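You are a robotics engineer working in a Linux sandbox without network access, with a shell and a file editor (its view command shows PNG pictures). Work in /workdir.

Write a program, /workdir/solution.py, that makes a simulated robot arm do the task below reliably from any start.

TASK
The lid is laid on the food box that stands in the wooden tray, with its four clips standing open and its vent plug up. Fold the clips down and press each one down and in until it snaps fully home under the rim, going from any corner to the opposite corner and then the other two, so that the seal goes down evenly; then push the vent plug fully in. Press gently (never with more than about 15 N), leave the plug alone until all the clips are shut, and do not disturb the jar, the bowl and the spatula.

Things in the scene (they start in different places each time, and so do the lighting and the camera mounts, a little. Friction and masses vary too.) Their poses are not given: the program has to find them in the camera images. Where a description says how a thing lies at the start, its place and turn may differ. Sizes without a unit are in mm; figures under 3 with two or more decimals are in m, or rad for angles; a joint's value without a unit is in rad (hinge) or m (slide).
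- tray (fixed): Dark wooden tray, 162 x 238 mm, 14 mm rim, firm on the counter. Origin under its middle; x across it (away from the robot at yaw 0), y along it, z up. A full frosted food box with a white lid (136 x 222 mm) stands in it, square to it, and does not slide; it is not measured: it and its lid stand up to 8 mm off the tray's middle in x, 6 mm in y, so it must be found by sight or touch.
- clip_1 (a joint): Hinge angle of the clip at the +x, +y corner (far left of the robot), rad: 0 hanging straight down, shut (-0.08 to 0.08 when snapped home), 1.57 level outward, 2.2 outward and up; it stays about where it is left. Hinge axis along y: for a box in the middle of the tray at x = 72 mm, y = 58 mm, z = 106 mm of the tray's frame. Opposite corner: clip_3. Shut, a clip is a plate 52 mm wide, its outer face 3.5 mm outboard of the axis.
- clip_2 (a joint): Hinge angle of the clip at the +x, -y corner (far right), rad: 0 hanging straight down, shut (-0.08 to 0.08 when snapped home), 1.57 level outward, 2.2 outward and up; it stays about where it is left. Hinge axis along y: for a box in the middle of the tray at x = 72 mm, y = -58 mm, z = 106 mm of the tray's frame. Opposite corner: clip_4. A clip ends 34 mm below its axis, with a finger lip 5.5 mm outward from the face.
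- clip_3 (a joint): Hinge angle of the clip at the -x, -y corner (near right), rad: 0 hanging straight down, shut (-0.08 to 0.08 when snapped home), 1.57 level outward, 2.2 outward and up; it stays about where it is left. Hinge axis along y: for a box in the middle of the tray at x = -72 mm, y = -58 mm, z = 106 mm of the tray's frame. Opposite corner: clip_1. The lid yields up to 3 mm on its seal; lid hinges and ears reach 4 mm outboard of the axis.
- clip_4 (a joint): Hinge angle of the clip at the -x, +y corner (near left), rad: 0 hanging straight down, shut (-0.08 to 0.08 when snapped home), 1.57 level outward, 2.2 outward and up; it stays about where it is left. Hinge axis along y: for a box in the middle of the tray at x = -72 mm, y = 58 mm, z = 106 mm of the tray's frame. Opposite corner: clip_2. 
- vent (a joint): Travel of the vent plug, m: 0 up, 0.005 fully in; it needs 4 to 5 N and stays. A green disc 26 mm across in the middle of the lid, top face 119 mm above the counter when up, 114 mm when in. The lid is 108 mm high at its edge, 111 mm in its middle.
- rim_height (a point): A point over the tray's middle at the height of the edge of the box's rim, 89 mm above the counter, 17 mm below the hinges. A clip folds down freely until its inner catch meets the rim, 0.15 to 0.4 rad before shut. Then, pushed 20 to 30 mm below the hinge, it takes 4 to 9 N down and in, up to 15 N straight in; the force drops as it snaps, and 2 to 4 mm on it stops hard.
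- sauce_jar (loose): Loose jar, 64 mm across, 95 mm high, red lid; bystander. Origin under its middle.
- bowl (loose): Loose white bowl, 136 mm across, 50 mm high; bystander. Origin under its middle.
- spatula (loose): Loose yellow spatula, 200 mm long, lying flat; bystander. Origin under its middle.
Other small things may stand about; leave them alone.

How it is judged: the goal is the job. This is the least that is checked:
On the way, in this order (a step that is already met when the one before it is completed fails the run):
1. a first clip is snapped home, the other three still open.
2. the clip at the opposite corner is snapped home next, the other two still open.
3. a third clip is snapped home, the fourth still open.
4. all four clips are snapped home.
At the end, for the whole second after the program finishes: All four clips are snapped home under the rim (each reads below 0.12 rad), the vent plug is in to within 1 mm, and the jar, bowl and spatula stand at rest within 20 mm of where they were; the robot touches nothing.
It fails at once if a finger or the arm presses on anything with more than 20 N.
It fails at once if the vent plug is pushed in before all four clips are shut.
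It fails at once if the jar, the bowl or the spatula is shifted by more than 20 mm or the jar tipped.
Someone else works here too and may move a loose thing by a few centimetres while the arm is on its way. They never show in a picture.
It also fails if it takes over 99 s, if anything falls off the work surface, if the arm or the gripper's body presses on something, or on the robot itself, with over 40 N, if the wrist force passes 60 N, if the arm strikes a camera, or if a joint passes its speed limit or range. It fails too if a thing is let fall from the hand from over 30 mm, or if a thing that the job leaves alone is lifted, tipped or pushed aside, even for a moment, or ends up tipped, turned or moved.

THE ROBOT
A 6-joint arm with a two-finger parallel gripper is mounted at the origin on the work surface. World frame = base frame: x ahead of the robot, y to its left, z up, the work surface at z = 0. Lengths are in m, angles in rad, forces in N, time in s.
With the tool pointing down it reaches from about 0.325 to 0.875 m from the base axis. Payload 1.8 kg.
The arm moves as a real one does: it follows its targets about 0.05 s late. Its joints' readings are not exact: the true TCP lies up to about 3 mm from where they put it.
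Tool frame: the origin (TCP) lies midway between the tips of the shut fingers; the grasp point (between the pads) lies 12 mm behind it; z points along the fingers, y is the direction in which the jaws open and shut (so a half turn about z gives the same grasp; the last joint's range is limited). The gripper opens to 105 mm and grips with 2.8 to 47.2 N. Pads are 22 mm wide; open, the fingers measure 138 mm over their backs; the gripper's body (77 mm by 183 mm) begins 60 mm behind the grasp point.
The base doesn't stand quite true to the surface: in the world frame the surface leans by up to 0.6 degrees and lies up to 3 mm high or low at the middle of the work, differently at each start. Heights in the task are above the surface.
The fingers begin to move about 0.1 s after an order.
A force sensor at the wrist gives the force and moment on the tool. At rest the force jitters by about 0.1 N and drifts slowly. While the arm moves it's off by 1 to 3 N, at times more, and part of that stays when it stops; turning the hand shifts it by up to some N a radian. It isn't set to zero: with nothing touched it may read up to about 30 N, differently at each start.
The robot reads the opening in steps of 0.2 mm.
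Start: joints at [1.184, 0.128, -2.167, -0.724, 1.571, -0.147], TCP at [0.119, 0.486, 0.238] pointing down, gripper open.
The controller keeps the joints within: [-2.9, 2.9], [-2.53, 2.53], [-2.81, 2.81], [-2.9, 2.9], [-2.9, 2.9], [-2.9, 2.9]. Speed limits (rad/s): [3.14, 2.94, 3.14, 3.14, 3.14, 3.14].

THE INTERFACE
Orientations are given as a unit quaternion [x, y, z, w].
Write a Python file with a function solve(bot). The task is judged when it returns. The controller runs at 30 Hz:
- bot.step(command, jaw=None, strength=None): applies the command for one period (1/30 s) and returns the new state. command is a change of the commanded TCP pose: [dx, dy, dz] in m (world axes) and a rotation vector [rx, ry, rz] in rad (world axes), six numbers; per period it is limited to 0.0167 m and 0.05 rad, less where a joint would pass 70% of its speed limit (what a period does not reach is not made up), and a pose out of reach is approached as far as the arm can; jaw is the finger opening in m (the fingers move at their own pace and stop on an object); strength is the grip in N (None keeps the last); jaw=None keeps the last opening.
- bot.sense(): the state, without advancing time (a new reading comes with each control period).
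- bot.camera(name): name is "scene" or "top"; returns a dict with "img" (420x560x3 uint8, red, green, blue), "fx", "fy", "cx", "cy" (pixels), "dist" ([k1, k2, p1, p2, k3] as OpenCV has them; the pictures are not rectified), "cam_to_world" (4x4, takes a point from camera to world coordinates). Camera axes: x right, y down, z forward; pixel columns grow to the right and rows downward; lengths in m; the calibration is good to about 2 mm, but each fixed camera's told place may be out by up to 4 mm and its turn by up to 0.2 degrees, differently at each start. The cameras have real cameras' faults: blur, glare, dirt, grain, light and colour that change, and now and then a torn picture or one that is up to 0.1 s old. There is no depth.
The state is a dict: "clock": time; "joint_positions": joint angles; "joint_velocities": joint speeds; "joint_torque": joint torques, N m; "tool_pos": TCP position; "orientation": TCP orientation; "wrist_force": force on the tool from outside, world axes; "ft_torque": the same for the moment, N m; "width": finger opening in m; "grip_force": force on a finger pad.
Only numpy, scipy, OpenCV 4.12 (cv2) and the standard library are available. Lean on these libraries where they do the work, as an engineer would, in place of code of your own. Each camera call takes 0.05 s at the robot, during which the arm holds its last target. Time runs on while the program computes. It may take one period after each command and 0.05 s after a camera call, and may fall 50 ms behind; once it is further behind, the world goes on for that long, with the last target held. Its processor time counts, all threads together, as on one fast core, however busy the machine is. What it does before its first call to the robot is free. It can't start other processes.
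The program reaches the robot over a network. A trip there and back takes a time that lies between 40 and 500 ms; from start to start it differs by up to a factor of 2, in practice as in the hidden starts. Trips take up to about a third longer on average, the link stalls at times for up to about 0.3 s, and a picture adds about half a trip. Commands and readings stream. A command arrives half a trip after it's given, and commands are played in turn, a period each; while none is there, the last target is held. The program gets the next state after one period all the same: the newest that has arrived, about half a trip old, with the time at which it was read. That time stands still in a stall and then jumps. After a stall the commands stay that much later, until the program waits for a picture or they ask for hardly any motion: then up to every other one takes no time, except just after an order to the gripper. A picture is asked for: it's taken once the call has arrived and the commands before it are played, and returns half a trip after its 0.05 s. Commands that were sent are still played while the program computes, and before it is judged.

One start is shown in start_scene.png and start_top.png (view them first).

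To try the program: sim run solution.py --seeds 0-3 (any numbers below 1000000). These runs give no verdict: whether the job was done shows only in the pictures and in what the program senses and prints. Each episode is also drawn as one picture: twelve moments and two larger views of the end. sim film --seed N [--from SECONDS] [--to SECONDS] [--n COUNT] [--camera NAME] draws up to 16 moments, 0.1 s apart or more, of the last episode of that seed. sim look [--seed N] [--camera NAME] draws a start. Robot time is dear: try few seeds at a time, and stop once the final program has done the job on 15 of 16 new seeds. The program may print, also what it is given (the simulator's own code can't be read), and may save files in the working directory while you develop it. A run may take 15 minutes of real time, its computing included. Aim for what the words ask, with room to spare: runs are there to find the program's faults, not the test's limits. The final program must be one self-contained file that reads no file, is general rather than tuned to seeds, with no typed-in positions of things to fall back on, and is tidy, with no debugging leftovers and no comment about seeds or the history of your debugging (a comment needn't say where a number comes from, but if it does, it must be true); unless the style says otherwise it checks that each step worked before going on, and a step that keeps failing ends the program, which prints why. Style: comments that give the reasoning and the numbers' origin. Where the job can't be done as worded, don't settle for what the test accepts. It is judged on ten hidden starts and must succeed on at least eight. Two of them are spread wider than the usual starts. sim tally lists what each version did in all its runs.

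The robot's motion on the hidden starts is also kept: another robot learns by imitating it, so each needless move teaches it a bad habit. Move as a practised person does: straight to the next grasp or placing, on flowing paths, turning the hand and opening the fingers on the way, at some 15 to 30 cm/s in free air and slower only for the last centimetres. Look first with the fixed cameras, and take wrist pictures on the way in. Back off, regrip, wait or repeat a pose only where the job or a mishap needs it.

View /workdir/start_scene.png

View /workdir/start_top.png

```bash
cd /workdir; ls -la; sim --help; nproc; python3 -V
```

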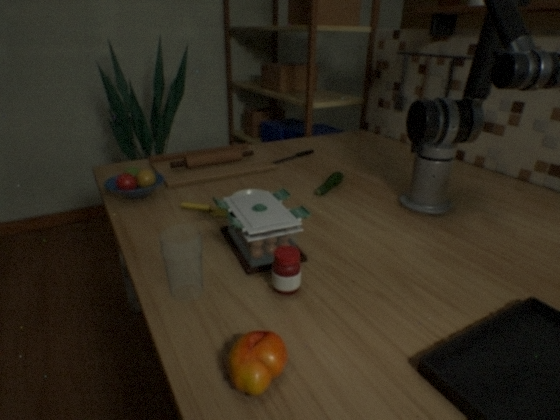

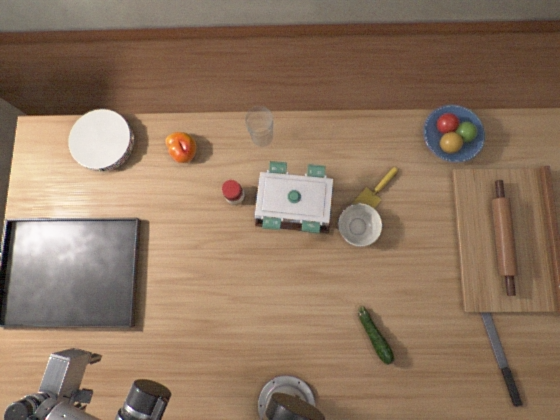

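```text
total 664
drwxr-xr-x  3 agent agent   4096 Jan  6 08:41 .
drwxr-xr-x 23 root  root    4096 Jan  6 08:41 ..
drwxr-xr-x  2 agent agent   4096 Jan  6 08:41 pics
-rw-r--r--  1 agent agent 339933 Jan  1  1970 start_scene.png
-rw-r--r--  1 agent agent 327488 Jan  1  1970 start_top.png
usage: sim [-h] {run,look,film,tally} ...

positional arguments:
  {run,look,film,tally}

options:
  -h, --help            show this help message and exit
4
Python 3.13.15
```

```bash
cd /workdir; for c in run look film tally; do sim $c --help; done; ls pics
cat > grab.py <<'E'
import numpy as np, pickle, time, os
def solve(bot):
    s=bot.sense(); print(s)
    d={'s':s}
    for n in ['top','scene']:
        d[n]=[bot.camera(n) for i in range(4)]
        print(n,{k:v for k,v in d[n][0].items() if k!='img'}, bot.sense()['clock'])
    i=0
    while os.path.exists(f'data/g{i}.pkl'): i+=1
    pickle.dump(d,open(f'data/g{i}.pkl','wb'))
E
mkdir -p data; sim run grab.py --seeds 0-0; ls data pics
```

```text
usage: sim run [-h] [--seeds SEEDS] [--film] program

positional arguments:
  program

options:
  -h, --help     show this help message and exit
  --seeds SEEDS
  --film
usage: sim look [-h] [--seed SEED] [--camera CAMERA]

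options:
  -h, --help       show this help message and exit
  --seed SEED
  --camera CAMERA
usage: sim film [-h] [--seed SEED] [--from START] [--to STOP] [--n N]
                [--camera CAMERA]

options:
  -h, --help       show this help message and exit
  --seed SEED
  --from START
  --to STOP
  --n N
  --camera CAMERA
usage: sim tally [-h] [program]

positional arguments:
  program

options:
  -h, --help  show this help message and exit
seed 0: ran (2.92 s)
  peaks (forces smoothed over 0.04 s; joint_speed as a share of its limit): {'wrist_N': 0.01, 'joint_speed': 0.0}
  printed:
    {'clock': 0.0, 'joint_positions': array([ 1.18429895,  0.12881122, -2.16788505, -0.72374102,  1.57080044,
           -0.14670438]), 'joint_velocities': array([ 1.27140566e-03, -6.13942308e-04, -3.16154208e-03, -8.23230190e-04,
           -2.08003646e-03, -2.06434014e-05]), 'joint_torque': array([ 3.00276973e-02, -1.67192337e+01,  1.26252455e+01, -3.33273010e+00,
           -1.03635228e-02,  2.05755297e-02]), 'tool_pos': array([0.11852392, 0.48516673, 0.23758372]), 'orientation': array([ 7.86606671e-01,  6.17453464e-01, -9.38444419e-04,  5.33449806e-04]), 'wrist_force': array([  9.75621231,  19.06431971, -31.95269329]), 'ft_torque': array([ 0.49896748, -0.60637177, -0.20876213]), 'grip_force': 0.0, 'width': 0.105363}
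    top {'fx': 381.28125, 'fy': 380.2575, 'cx': 281.46875, 'cy': 217.27875, 'dist': array([-0.05182,  0.05373,  0.00024,  0.00125, -0.01751]), 'cam_to_world': array([[-0.00588365, -0.98534522,  0.17047047,  0.35868471],
           [-0.99997618,  0.0064128 ,  0.00255358, -0.01269761],
           [-0.00360935, -0.17045139, -0.98535948,  1.2192347 ],
           [ 0.        ,  0.        ,  0.        ,  1.        ]])} 0.7583
    scene {'fx': 376.075, 'fy': 375.90000000000003, 'cx': 280.375, 'cy': 209.85, 'dist': array([-0.028 ,  0.0185,  0.    ,  0.    ,  0.    ]), 'cam_to_world': array([[-0.85935929,  0.23510133, -0.45412441,  0.98751919],
           [ 0.51126696,  0.41302817, -0.75366692,  0.74729955],
           [ 0.01037808, -0.87984947, -0.47513914,  0.55195063],
           [ 0.        ,  0.        ,  0.        ,  1.        ]])} 1.5667
1 run
data:
g0.pkl

pics:
```

```bash
cd /workdir; sim run grab.py --seeds 1-11 | grep -E "seed|top|scene" | cut -c1-150; sim look --seed 1; ls data pics .
```

```text
seed 1: ran (2.75 s)
    top {'fx': 381.28125, 'fy': 380.2575, 'cx': 281.46875, 'cy': 217.27875, 'dist': array([-0.05182,  0.05373,  0.00024,  0.00125, -0.01751]), 'cam_to
    scene {'fx': 376.075, 'fy': 375.90000000000003, 'cx': 280.375, 'cy': 209.85, 'dist': array([-0.028 ,  0.0185,  0.    ,  0.    ,  0.    ]), 'cam_to
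seed 2: ran (2.65 s)
    top {'fx': 381.28125, 'fy': 380.2575, 'cx': 281.46875, 'cy': 217.27875, 'dist': array([-0.05182,  0.05373,  0.00024,  0.00125, -0.01751]), 'cam_to
    scene {'fx': 376.075, 'fy': 375.90000000000003, 'cx': 280.375, 'cy': 209.85, 'dist': array([-0.028 ,  0.0185,  0.    ,  0.    ,  0.    ]), 'cam_to
seed 3: ran (2.48 s)
    top {'fx': 381.28125, 'fy': 380.2575, 'cx': 281.46875, 'cy': 217.27875, 'dist': array([-0.05182,  0.05373,  0.00024,  0.00125, -0.01751]), 'cam_to
    scene {'fx': 376.075, 'fy': 375.90000000000003, 'cx': 280.375, 'cy': 209.85, 'dist': array([-0.028 ,  0.0185,  0.    ,  0.    ,  0.    ]), 'cam_to
seed 4: ran (3.0 s)
    top {'fx': 381.28125, 'fy': 380.2575, 'cx': 281.46875, 'cy': 217.27875, 'dist': array([-0.05182,  0.05373,  0.00024,  0.00125, -0.01751]), 'cam_to
    scene {'fx': 376.075, 'fy': 375.90000000000003, 'cx': 280.375, 'cy': 209.85, 'dist': array([-0.028 ,  0.0185,  0.    ,  0.    ,  0.    ]), 'cam_to
seed 5: ran (2.52 s)
    top {'fx': 381.28125, 'fy': 380.2575, 'cx': 281.46875, 'cy': 217.27875, 'dist': array([-0.05182,  0.05373,  0.00024,  0.00125, -0.01751]), 'cam_to
    scene {'fx': 376.075, 'fy': 375.90000000000003, 'cx': 280.375, 'cy': 209.85, 'dist': array([-0.028 ,  0.0185,  0.    ,  0.    ,  0.    ]), 'cam_to
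seed 6: ran (2.7 s)
    top {'fx': 381.28125, 'fy': 380.2575, 'cx': 281.46875, 'cy': 217.27875, 'dist': array([-0.05182,  0.05373,  0.00024,  0.00125, -0.01751]), 'cam_to
    scene {'fx': 376.075, 'fy': 375.90000000000003, 'cx': 280.375, 'cy': 209.85, 'dist': array([-0.028 ,  0.0185,  0.    ,  0.    ,  0.    ]), 'cam_to
seed 7: ran (2.48 s)
    top {'fx': 381.28125, 'fy': 380.2575, 'cx': 281.46875, 'cy': 217.27875, 'dist': array([-0.05182,  0.05373,  0.00024,  0.00125, -0.01751]), 'cam_to
    scene {'fx': 376.075, 'fy': 375.90000000000003, 'cx': 280.375, 'cy': 209.85, 'dist': array([-0.028 ,  0.0185,  0.    ,  0.    ,  0.    ]), 'cam_to
seed 8: ran (2.83 s)
    top {'fx': 381.28125, 'fy': 380.2575, 'cx': 281.46875, 'cy': 217.27875, 'dist': array([-0.05182,  0.05373,  0.00024,  0.00125, -0.01751]), 'cam_to
    scene {'fx': 376.075, 'fy': 375.90000000000003, 'cx': 280.375, 'cy': 209.85, 'dist': array([-0.028 ,  0.0185,  0.    ,  0.    ,  0.    ]), 'cam_to
seed 9: ran (2.55 s)
    top {'fx': 381.28125, 'fy': 380.2575, 'cx': 281.46875, 'cy': 217.27875, 'dist': array([-0.05182,  0.05373,  0.00024,  0.00125, -0.01751]), 'cam_to
    scene {'fx': 376.075, 'fy': 375.90000000000003, 'cx': 280.375, 'cy': 209.85, 'dist': array([-0.028 ,  0.0185,  0.    ,  0.    ,  0.    ]), 'cam_to
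seed 10: ran (2.87 s)
    top {'fx': 381.28125, 'fy': 380.2575, 'cx': 281.46875, 'cy': 217.27875, 'dist': array([-0.05182,  0.05373,  0.00024,  0.00125, -0.01751]), 'cam_to
    scene {'fx': 376.075, 'fy': 375.90000000000003, 'cx': 280.375, 'cy': 209.85, 'dist': array([-0.028 ,  0.0185,  0.    ,  0.    ,  0.    ]), 'cam_to
seed 11: ran (2.43 s)
    top {'fx': 381.28125, 'fy': 380.2575, 'cx': 281.46875, 'cy': 217.27875, 'dist': array([-0.05182,  0.05373,  0.00024,  0.00125, -0.01751]), 'cam_to
    scene {'fx': 376.075, 'fy': 375.90000000000003, 'cx': 280.375, 'cy': 209.85, 'dist': array([-0.028 ,  0.0185,  0.    ,  0.    ,  0.    ]), 'cam_to
picture: /workdir/pics/look_1.png
.:
data
grab.py
pics
start_scene.png
start_top.png

data:
g0.pkl
g1.pkl
g10.pkl
g11.pkl
g2.pkl
g3.pkl
g4.pkl
g5.pkl
g6.pkl
g7.pkl
g8.pkl
g9.pkl

pics:
look_1.png
```

```bash
cd /workdir; cat > mont.py <<'E'
import pickle,cv2,numpy as np
def proj(c,P):
    T=np.linalg.inv(c['cam_to_world']);K=np.array([[c['fx'],0,c['cx']],[0,c['fy'],c['cy']],[0,0,1]])
    return cv2.projectPoints(np.array(P,float).reshape(-1,3),cv2.Rodrigues(T[:3,:3])[0],T[:3,3],K,c['dist'])[0].reshape(-1,2)
for n in ['top','scene']:
    ims=[pickle.load(open(f'data/g{i}.pkl','rb'))[n][0]['img'][...,::-1] for i in range(12)]
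    cv2.imwrite(f'pics/m_{n}.png',np.vstack([np.hstack(ims[r*3:r*3+3]) for r in range(4)]))
for i in range(12):
    d=pickle.load(open(f'data/g{i}.pkl','rb'));print(d['top'][0]['cam_to_world'][:3,3],d['scene'][0]['cam_to_world'][:3,3],d['s']['tool_pos'],d['s']['joint_positions'].round(2))
E
python3 mont.py
```

View /workdir/pics/m_top.png

View /workdir/pics/m_scene.png

View /workdir/pics/look_1.png

```text
[ 0.35868471 -0.01269761  1.2192347 ] [0.98751919 0.74729955 0.55195063] [0.11852392 0.48516673 0.23758372] [ 1.18  0.13 -2.17 -0.72  1.57 -0.15]
[0.35405797 0.00132151 1.23943829] [1.00062547 0.73747121 0.53837855] [0.11852601 0.48516513 0.23758157] [ 1.18  0.13 -2.17 -0.72  1.57 -0.15]
[0.35093298 0.01320187 1.24147855] [1.00642624 0.75118979 0.53836829] [0.11852296 0.48516695 0.23758225] [ 1.18  0.13 -2.17 -0.72  1.57 -0.15]
[ 0.35140985 -0.00670799  1.24767727] [1.00685531 0.76564154 0.53095536] [0.11851944 0.48516463 0.23758325] [ 1.18  0.13 -2.17 -0.72  1.57 -0.15]
[0.3537138  0.00458617 1.24075013] [0.99353883 0.72863894 0.5045254 ] [0.11851899 0.48516514 0.23758356] [ 1.18  0.13 -2.17 -0.72  1.57 -0.15]
[0.35258435 0.00583146 1.22982726] [0.99289624 0.73229917 0.53724239] [0.11852259 0.48516761 0.23758316] [ 1.18  0.13 -2.17 -0.72  1.57 -0.15]
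[ 0.33501175 -0.01439489  1.22307131] [0.9797991  0.72736456 0.5167594 ] [0.11852578 0.48516701 0.23758201] [ 1.18  0.13 -2.17 -0.72  1.57 -0.15]
[ 0.3891988  -0.01224049  1.2350979 ] [0.99245469 0.74193952 0.53855648] [0.1185209  0.48516526 0.23758411] [ 1.18  0.13 -2.17 -0.72  1.57 -0.15]
[0.37869369 0.01500351 1.23376936] [1.02133046 0.7488006  0.50465353] [0.11851975 0.48516347 0.23758197] [ 1.18  0.13 -2.17 -0.72  1.57 -0.15]
[0.35986216 0.00718726 1.24346979] [0.99965014 0.75814238 0.51237952] [0.11851904 0.48516472 0.2375853 ] [ 1.18  0.13 -2.17 -0.72  1.57 -0.15]
[3.45610486e-01 5.47541075e-04 1.24552180e+00] [0.98046252 0.76797903 0.52824361] [0.11852279 0.48516415 0.23758308] [ 1.18  0.13 -2.17 -0.72  1.57 -0.15]
[ 0.38756147 -0.00870792  1.2517186 ] [0.99421226 0.75143826 0.53119316] [0.11851927 0.48516569 0.23758155] [ 1.18  0.13 -2.17 -0.72  1.57 -0.15]
```

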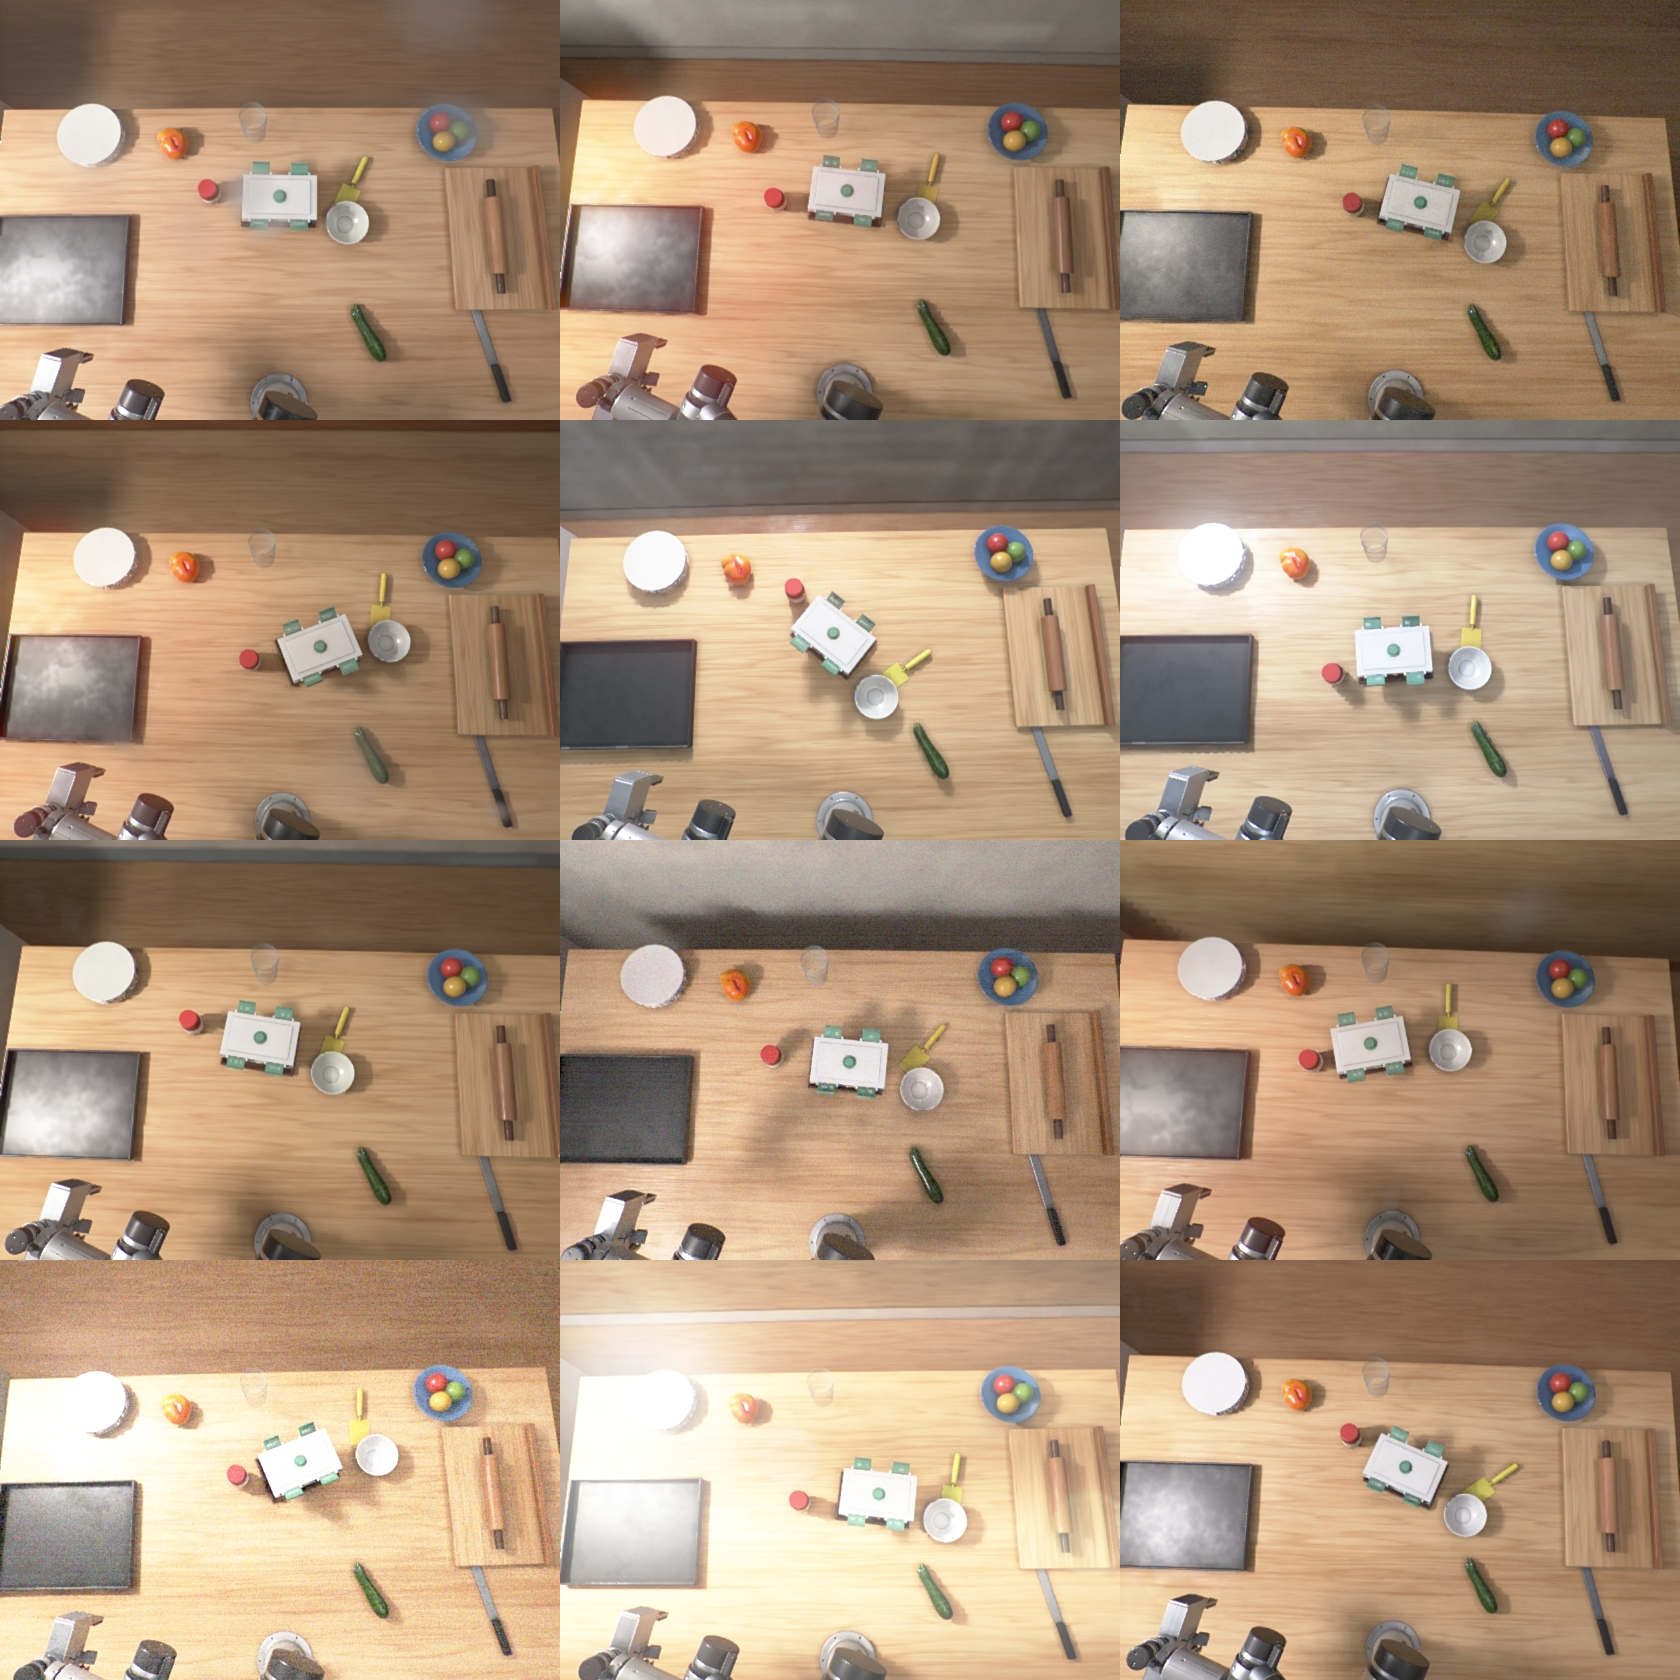

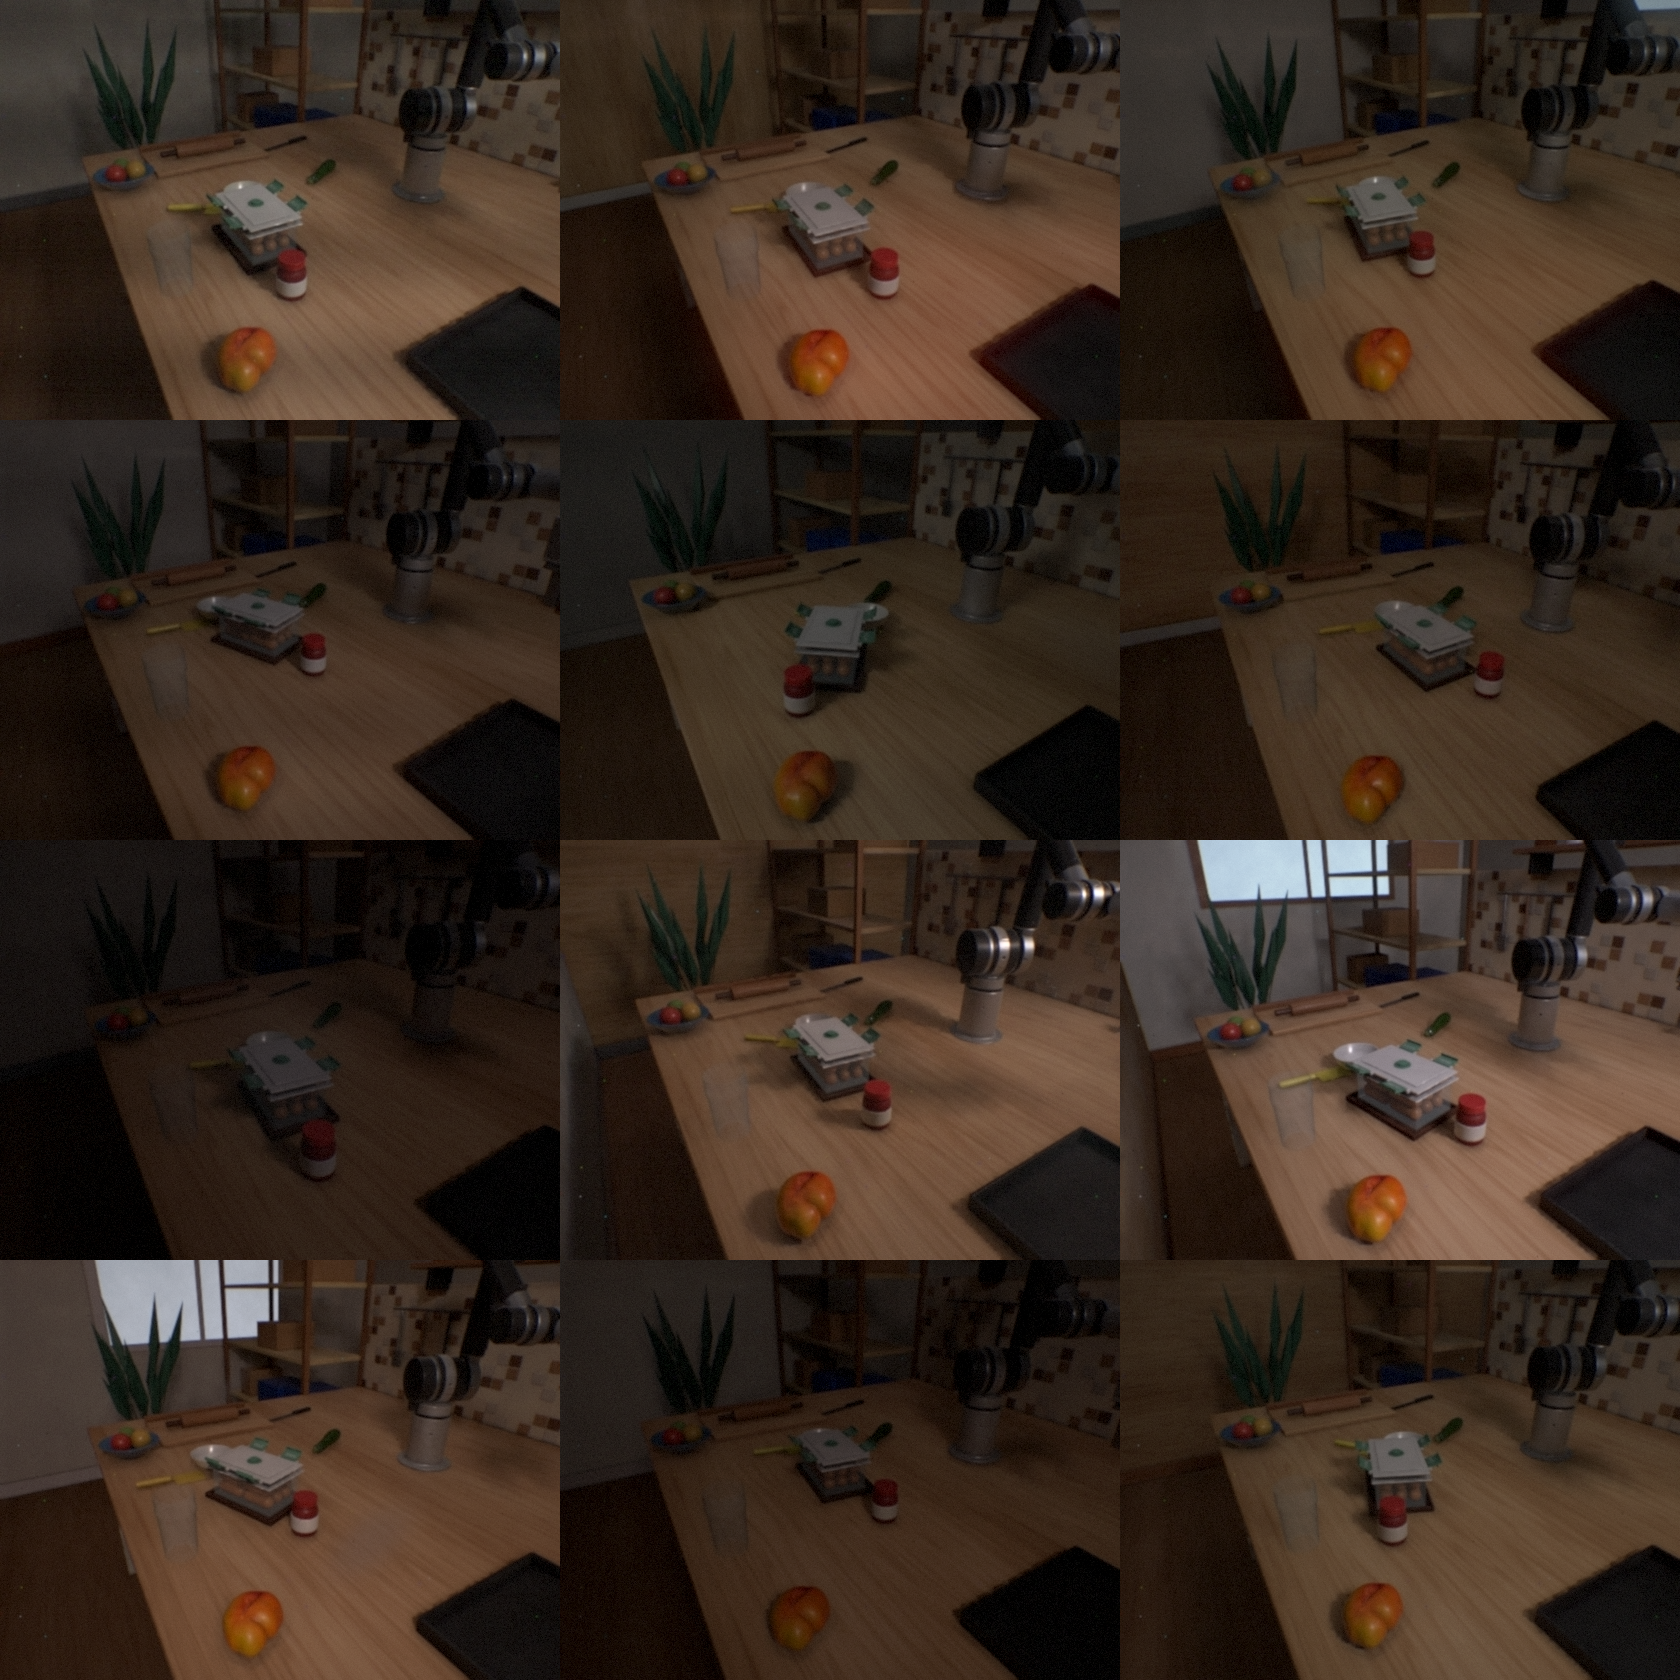

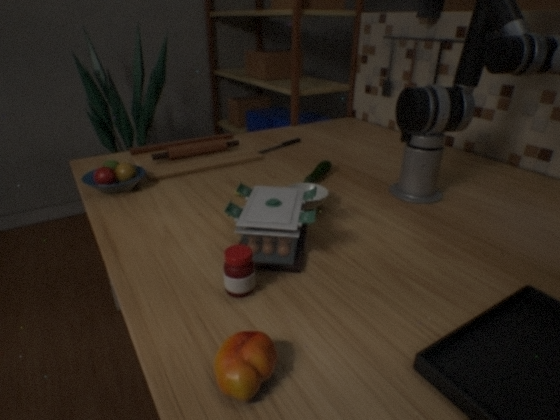

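```bash
cd /workdir; cat > zoom.py <<'E'
import pickle,cv2,numpy as np
cs={'top':[(280,196),(287,190),(300,202),(320,226),(273,213),(273,230),(260,198),(289,221),(250,203),(300,201),(318,234),(286,207)],
'scene':[(256,215),(262,215),(260,205),(260,200),(272,215),(305,215),(283,230),(275,210),(280,240),(256,215),(272,200),(278,205)]}
for n in cs:
  ims=[]
  for i,(x,y) in enumerate(cs[n]):
    d=pickle.load(open(f'data/g{i}.pkl','rb'))
    im=np.mean([c['img'] for c in d[n]],0)[y-55:y+55,x-65:x+65,::-1]
    if n=='scene': im=im*230/np.percentile(im,99)
    ims.append(cv2.resize(im.clip(0,255).astype('uint8'),None,fx=4,fy=4,interpolation=cv2.INTER_CUBIC))
  cv2.imwrite(f'pics/m_{n}.png',np.vstack([np.hstack(ims[r*3:r*3+3]) for r in range(4)]))
E
python3 zoom.py
```

View /workdir/pics/m_top.png

View /workdir/pics/m_scene.png

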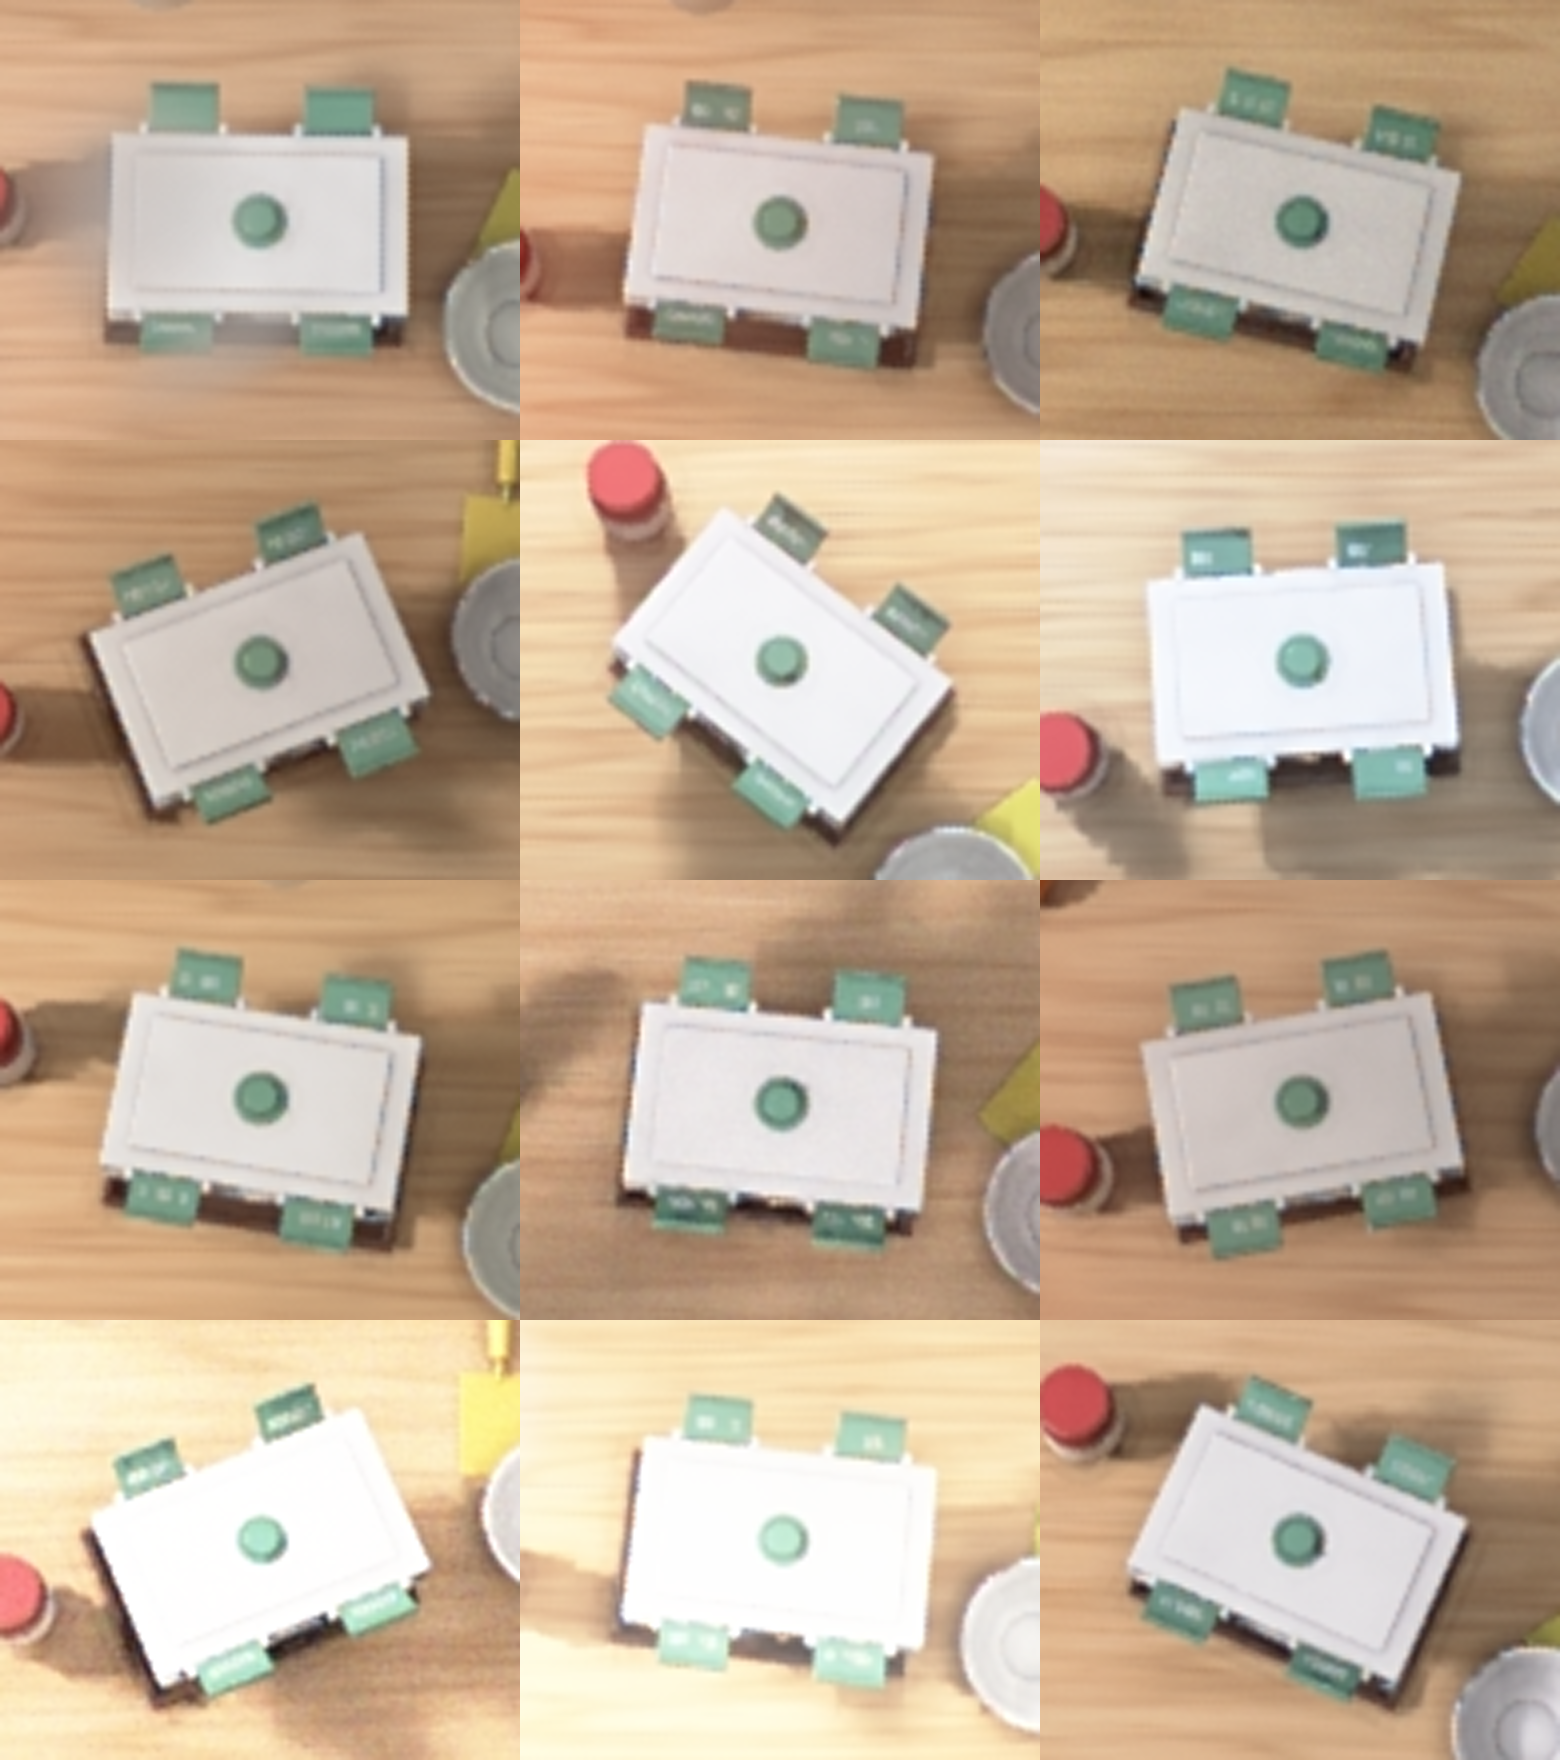

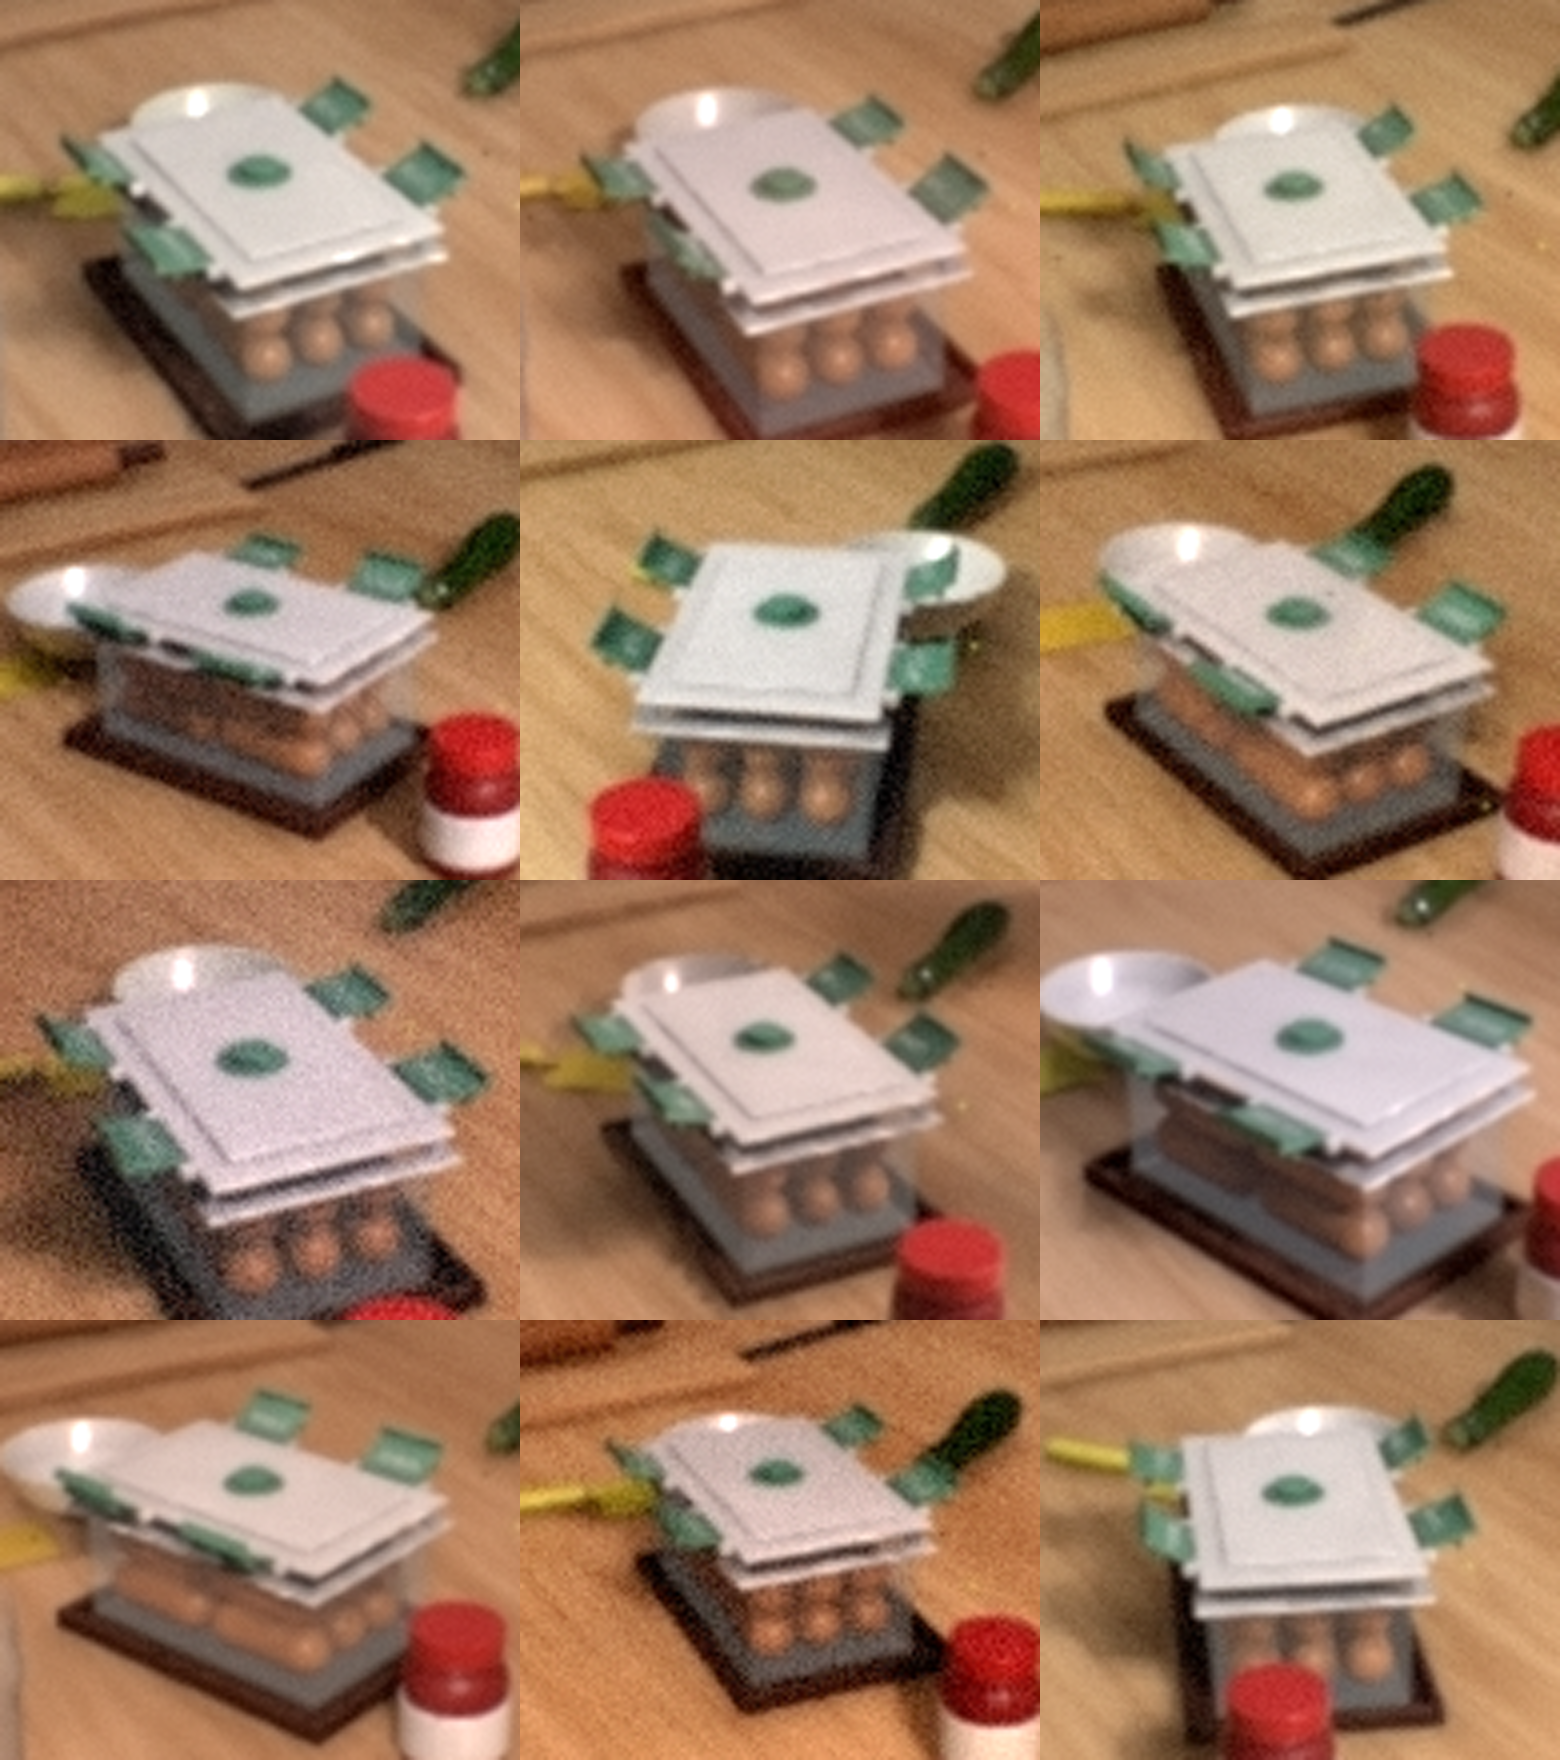

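```bash
cd /workdir; cat > vis.py <<'E'
import cv2
import numpy as np
from scipy.ndimage import gaussian_filter1d, map_coordinates
from scipy.optimize import least_squares
from scipy.spatial.transform import Rotation

MM = 1e-3
# ---- The box, from the task's description (box frame: origin under the lid's middle) ----
LID_HALF = np.array([68, 111]) * MM
LID_Z = 108 * MM
HINGE_X, HINGE_Y, HINGE_Z = 72 * MM, 58 * MM, 106 * MM
PLUG_UP_Z, PLUG_IN_Z = 119 * MM, 114 * MM
CORNERS = {1: (1, 1), 2: (1, -1), 3: (-1, -1), 4: (-1, 1)}   # clip: signs of its x and y
GREEN_Z = 114 * MM     # middle height of the plug with its collar, and of an open clip


class Failure(Exception):
    """A step did not work; the message says why."""


def yaw_matrix(yaw):
    return Rotation.from_euler("z", yaw).as_matrix()


class View:
    """A few pictures from one fixed camera, merged, with that camera's geometry."""

    def __init__(self, shots):
        # The median of three rejects a torn picture and calms the grain.
        self.img = np.median([s["img"] for s in shots], axis=0).astype(np.float32)
        s = shots[0]
        self.K = np.array([[s["fx"], 0, s["cx"]], [0, s["fy"], s["cy"]], [0, 0, 1]])
        self.dist = np.asarray(s["dist"], float)
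        self.pose = np.asarray(s["cam_to_world"], float)

    def project(self, points):
        local = (np.reshape(points, (-1, 3)) - self.pose[:3, 3]) @ self.pose[:3, :3]
        return cv2.projectPoints(local, np.zeros(3), np.zeros(3), self.K, self.dist)[0][:, 0]

    def on_plane(self, pixels, z):
        """World points at height z that are seen at these pixels."""
        flat = cv2.undistortPoints(np.reshape(pixels, (-1, 1, 2)).astype(float), self.K, self.dist)[:, 0]
        rays = np.c_[flat, np.ones(len(flat))] @ self.pose[:3, :3].T
        return self.pose[:3, 3] + rays * ((z - self.pose[2, 3]) / rays[:, 2:])

    def greenness(self):
        """Green over red, relative to brightness: wood is below 0, the lid near 0, clips and plug above."""
        r, g, _ = cv2.split(cv2.GaussianBlur(self.img, (0, 0), 0.8))
        return (g - r) / (g + r + 10)


def rough_pose(top):
    """Plug position and yaw: where green, white and green lie as plug, lid and open clips do."""
    green = top.greenness()
    # Local maxima of green against its surroundings, at the plug's size (about 12 pixels).
    spot = cv2.GaussianBlur(green, (0, 0), 2.5) - cv2.GaussianBlur(green, (0, 0), 7)
    rows, cols = np.nonzero((spot == cv2.dilate(spot, np.ones((9, 9)))) & (spot > 0.01))
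    best = np.argsort(-spot[rows, cols])[:40]
    centres = top.on_plane(np.c_[cols[best], rows[best]], GREEN_Z)
    # Each green part is compared with the bare lid next to it, so that tint and glare cancel.
    signs = np.array(list(CORNERS.values()))
    parts = np.r_[signs * [HINGE_X + 14 * MM, HINGE_Y], [[0, 0]]]
    beside = np.r_[signs * [HINGE_X - 24 * MM, HINGE_Y], [[0, 45 * MM]]]
    model = np.c_[np.r_[parts, beside], np.zeros(10)]
    yaws = np.radians(np.arange(-90, 90, 2.0))   # the box looks the same after a half turn
    turned = np.array([model @ yaw_matrix(a).T for a in yaws])
    pixels = top.project(centres[:, None, None] + turned)
    smooth = cv2.GaussianBlur(green, (0, 0), 2)
    seen = map_coordinates(smooth, pixels[:, ::-1].T, order=1, mode="nearest").reshape(len(centres), len(yaws), 10)
    contrast = np.minimum(seen[..., :5] - seen[..., 5:], seen[..., :5] + 0.05)
    score = np.sort(contrast, axis=2)[..., :3].mean(axis=2)   # the three weakest: all five must be there
    i, j = np.unravel_index(score.argmax(), score.shape)
    return centres[i], yaws[j], score[i, j]


def plug_pixel(view, guess):
    """Centroid of the green patch nearest to where the plug is expected, or None."""
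    green = view.greenness()
    ring = guess + np.array([[np.cos(a), np.sin(a), 0] for a in np.linspace(0, 2 * np.pi, 24)]) * 42 * MM
    inside = cv2.fillConvexPoly(np.zeros(green.shape, np.uint8), np.rint(view.project(ring)).astype(np.int32), 1) > 0
    lid, peak = np.percentile(green[inside], [35, 95])
    if peak - lid < 0.03:
        return None
    patch = inside & (green > lid + 0.45 * (peak - lid))
    _, _, stats, centroids = cv2.connectedComponentsWithStats(patch.astype(np.uint8))
    return centroids[1 + stats[1:, cv2.CC_STAT_AREA].argmax()]


def refine_yaw(top, centre, yaw):
    """Yaw from the lid's four edges, which are sharpest in blue (white against wood)."""
    blue = cv2.GaussianBlur(top.img[..., 2], (0, 0), 0.7)
    offsets = np.arange(-10, 10.1, 0.5) * MM
    points, sides = [], []
    R = yaw_matrix(yaw)
    for side, (axis, sign) in enumerate([(0, 1), (0, -1), (1, 1), (1, -1)]):
        # On the long sides, only the stretches that are clear of the clips and their ears.
        along = np.r_[-106:-94:3, -18:19:6, 97:107:3] if axis == 0 else np.r_[-60:61:5]
        local = np.zeros((len(along), len(offsets), 3))
        local[..., axis] = sign * (LID_HALF[axis] + offsets)
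        local[..., 1 - axis] = along[:, None] * MM
        pixels = top.project(local @ R.T + [centre[0], centre[1], LID_Z])
        profile = map_coordinates(blue, pixels[:, ::-1].T, order=3, prefilter=False).reshape(len(along), -1)
        edge = gaussian_filter1d(profile, 2, axis=1, order=1).argmin(axis=1)
        points.append(local[np.arange(len(along)), edge, :2])
        sides += [side] * len(along)
    points, sides = np.vstack(points), np.array(sides)

    def misfit(p):   # a common turn, and each edge's own distance from the middle
        turned = points @ yaw_matrix(p[0])[:2, :2]
        return (turned[np.arange(len(sides)), sides // 2] - p[1:][sides]) / MM

    fit = least_squares(misfit, [0, LID_HALF[0], -LID_HALF[0], LID_HALF[1], -LID_HALF[1]], loss="soft_l1", f_scale=0.5)
    return yaw + fit.x[0], fit.x[1:], np.median(abs(fit.fun))
E
cat > tv.py <<'E'
from vis import *
import pickle,time,glob
ims=[]
for f in sorted(glob.glob('data/g*.pkl'),key=lambda s:int(s[6:-4])):
    d=pickle.load(open(f,'rb'));t=time.process_time()
    top=View(d['top'][:3]);sc=View(d['scene'][:3])
    c,y,s=rough_pose(top)
    p=top.on_plane(plug_pixel(top,c),GREEN_Z)[0]
    y2,e,m=refine_yaw(top,p,y);y3,e,m=refine_yaw(top,p,y2)
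    q=sc.on_plane(plug_pixel(sc,p),GREEN_Z)[0]
    print(f,(p*1e3).round(1),np.degrees([y,y2,y3]).round(2),round(s,3),(e*1e3).round(1),round(m,2),((q-p)*1e3).round(1),round(time.process_time()-t,2))
E
python3 tv.py
```

```text
data/g0.pkl [614.3  -4.1 114. ] [-4.   -1.13 -1.1 ] 0.076 [  68.8  -68.4  111.8 -110.6] 0.24 [-10.   -7.2  -0. ] 0.09
data/g1.pkl [612.2   5.7 114. ] [-6.   -5.14 -5.14] 0.056 [  69.1  -68.9  110.  -112.1] 0.36 [ 2.7  6.9 -0. ] 0.08
data/g2.pkl [599.7 -62.7 114. ] [-10.   -12.53 -12.55] 0.111 [  68.1  -69.6  111.  -111.1] 0.42 [ 0.4 14.5 -0. ] 0.07
data/g3.pkl [ 526.8 -105.1  114. ] [20.   21.88 21.84] 0.083 [  67.1  -69.4  112.3 -112. ] 0.15 [-1.4 -7.1 -0. ] 0.06
data/g4.pkl [564.8  29.2 114. ] [-36.   -39.28 -39.49] 0.044 [  67.8  -70.   110.9 -112.6] 0.2 [ 9.4  4.2 -0. ] 0.06
data/g5.pkl [503.3  19.6 114. ] [0.   3.05 3.16] 0.119 [  69.8  -70.5  111.7 -110.9] 0.33 [ 5.4 -0.2 -0. ] 0.07
data/g6.pkl [604.7  80.9 114. ] [-12.    -8.03  -7.94] 0.103 [  68.5  -68.3  111.7 -111.5] 0.18 [-1.7  0.9 -0. ] 0.07
data/g7.pkl [542.8 -32.4 114. ] [-4.   -4.75 -4.71] 0.111 [  68.8  -71.6  110.9 -111.5] 0.36 [ 2.4 -2.3 -0. ] 0.06
data/g8.pkl [589.1  82.  114. ] [10.   12.15 12.15] 0.092 [  68.1  -72.9  110.8 -111.5] 0.25 [ 3.8  5.  -0. ] 0.06
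data/g9.pkl [607.3 -59.5 114. ] [20.   21.26 21.25] 0.07 [  70.4  -73.4  114.1 -112. ] 0.13 [-1.5  9.  -0. ] 0.06
data/g10.pkl [496.1 -97.1 114. ] [-6.   -6.89 -6.88] 0.064 [  69.1  -70.2  112.4 -112. ] 0.39 [ 8.   5.9 -0. ] 0.06
data/g11.pkl [562.7 -22.4 114. ] [-24.   -22.37 -22.32] 0.1 [  68.5  -73.4  111.  -112. ] 0.06 [ 0.1  2.4 -0. ] 0.07
```

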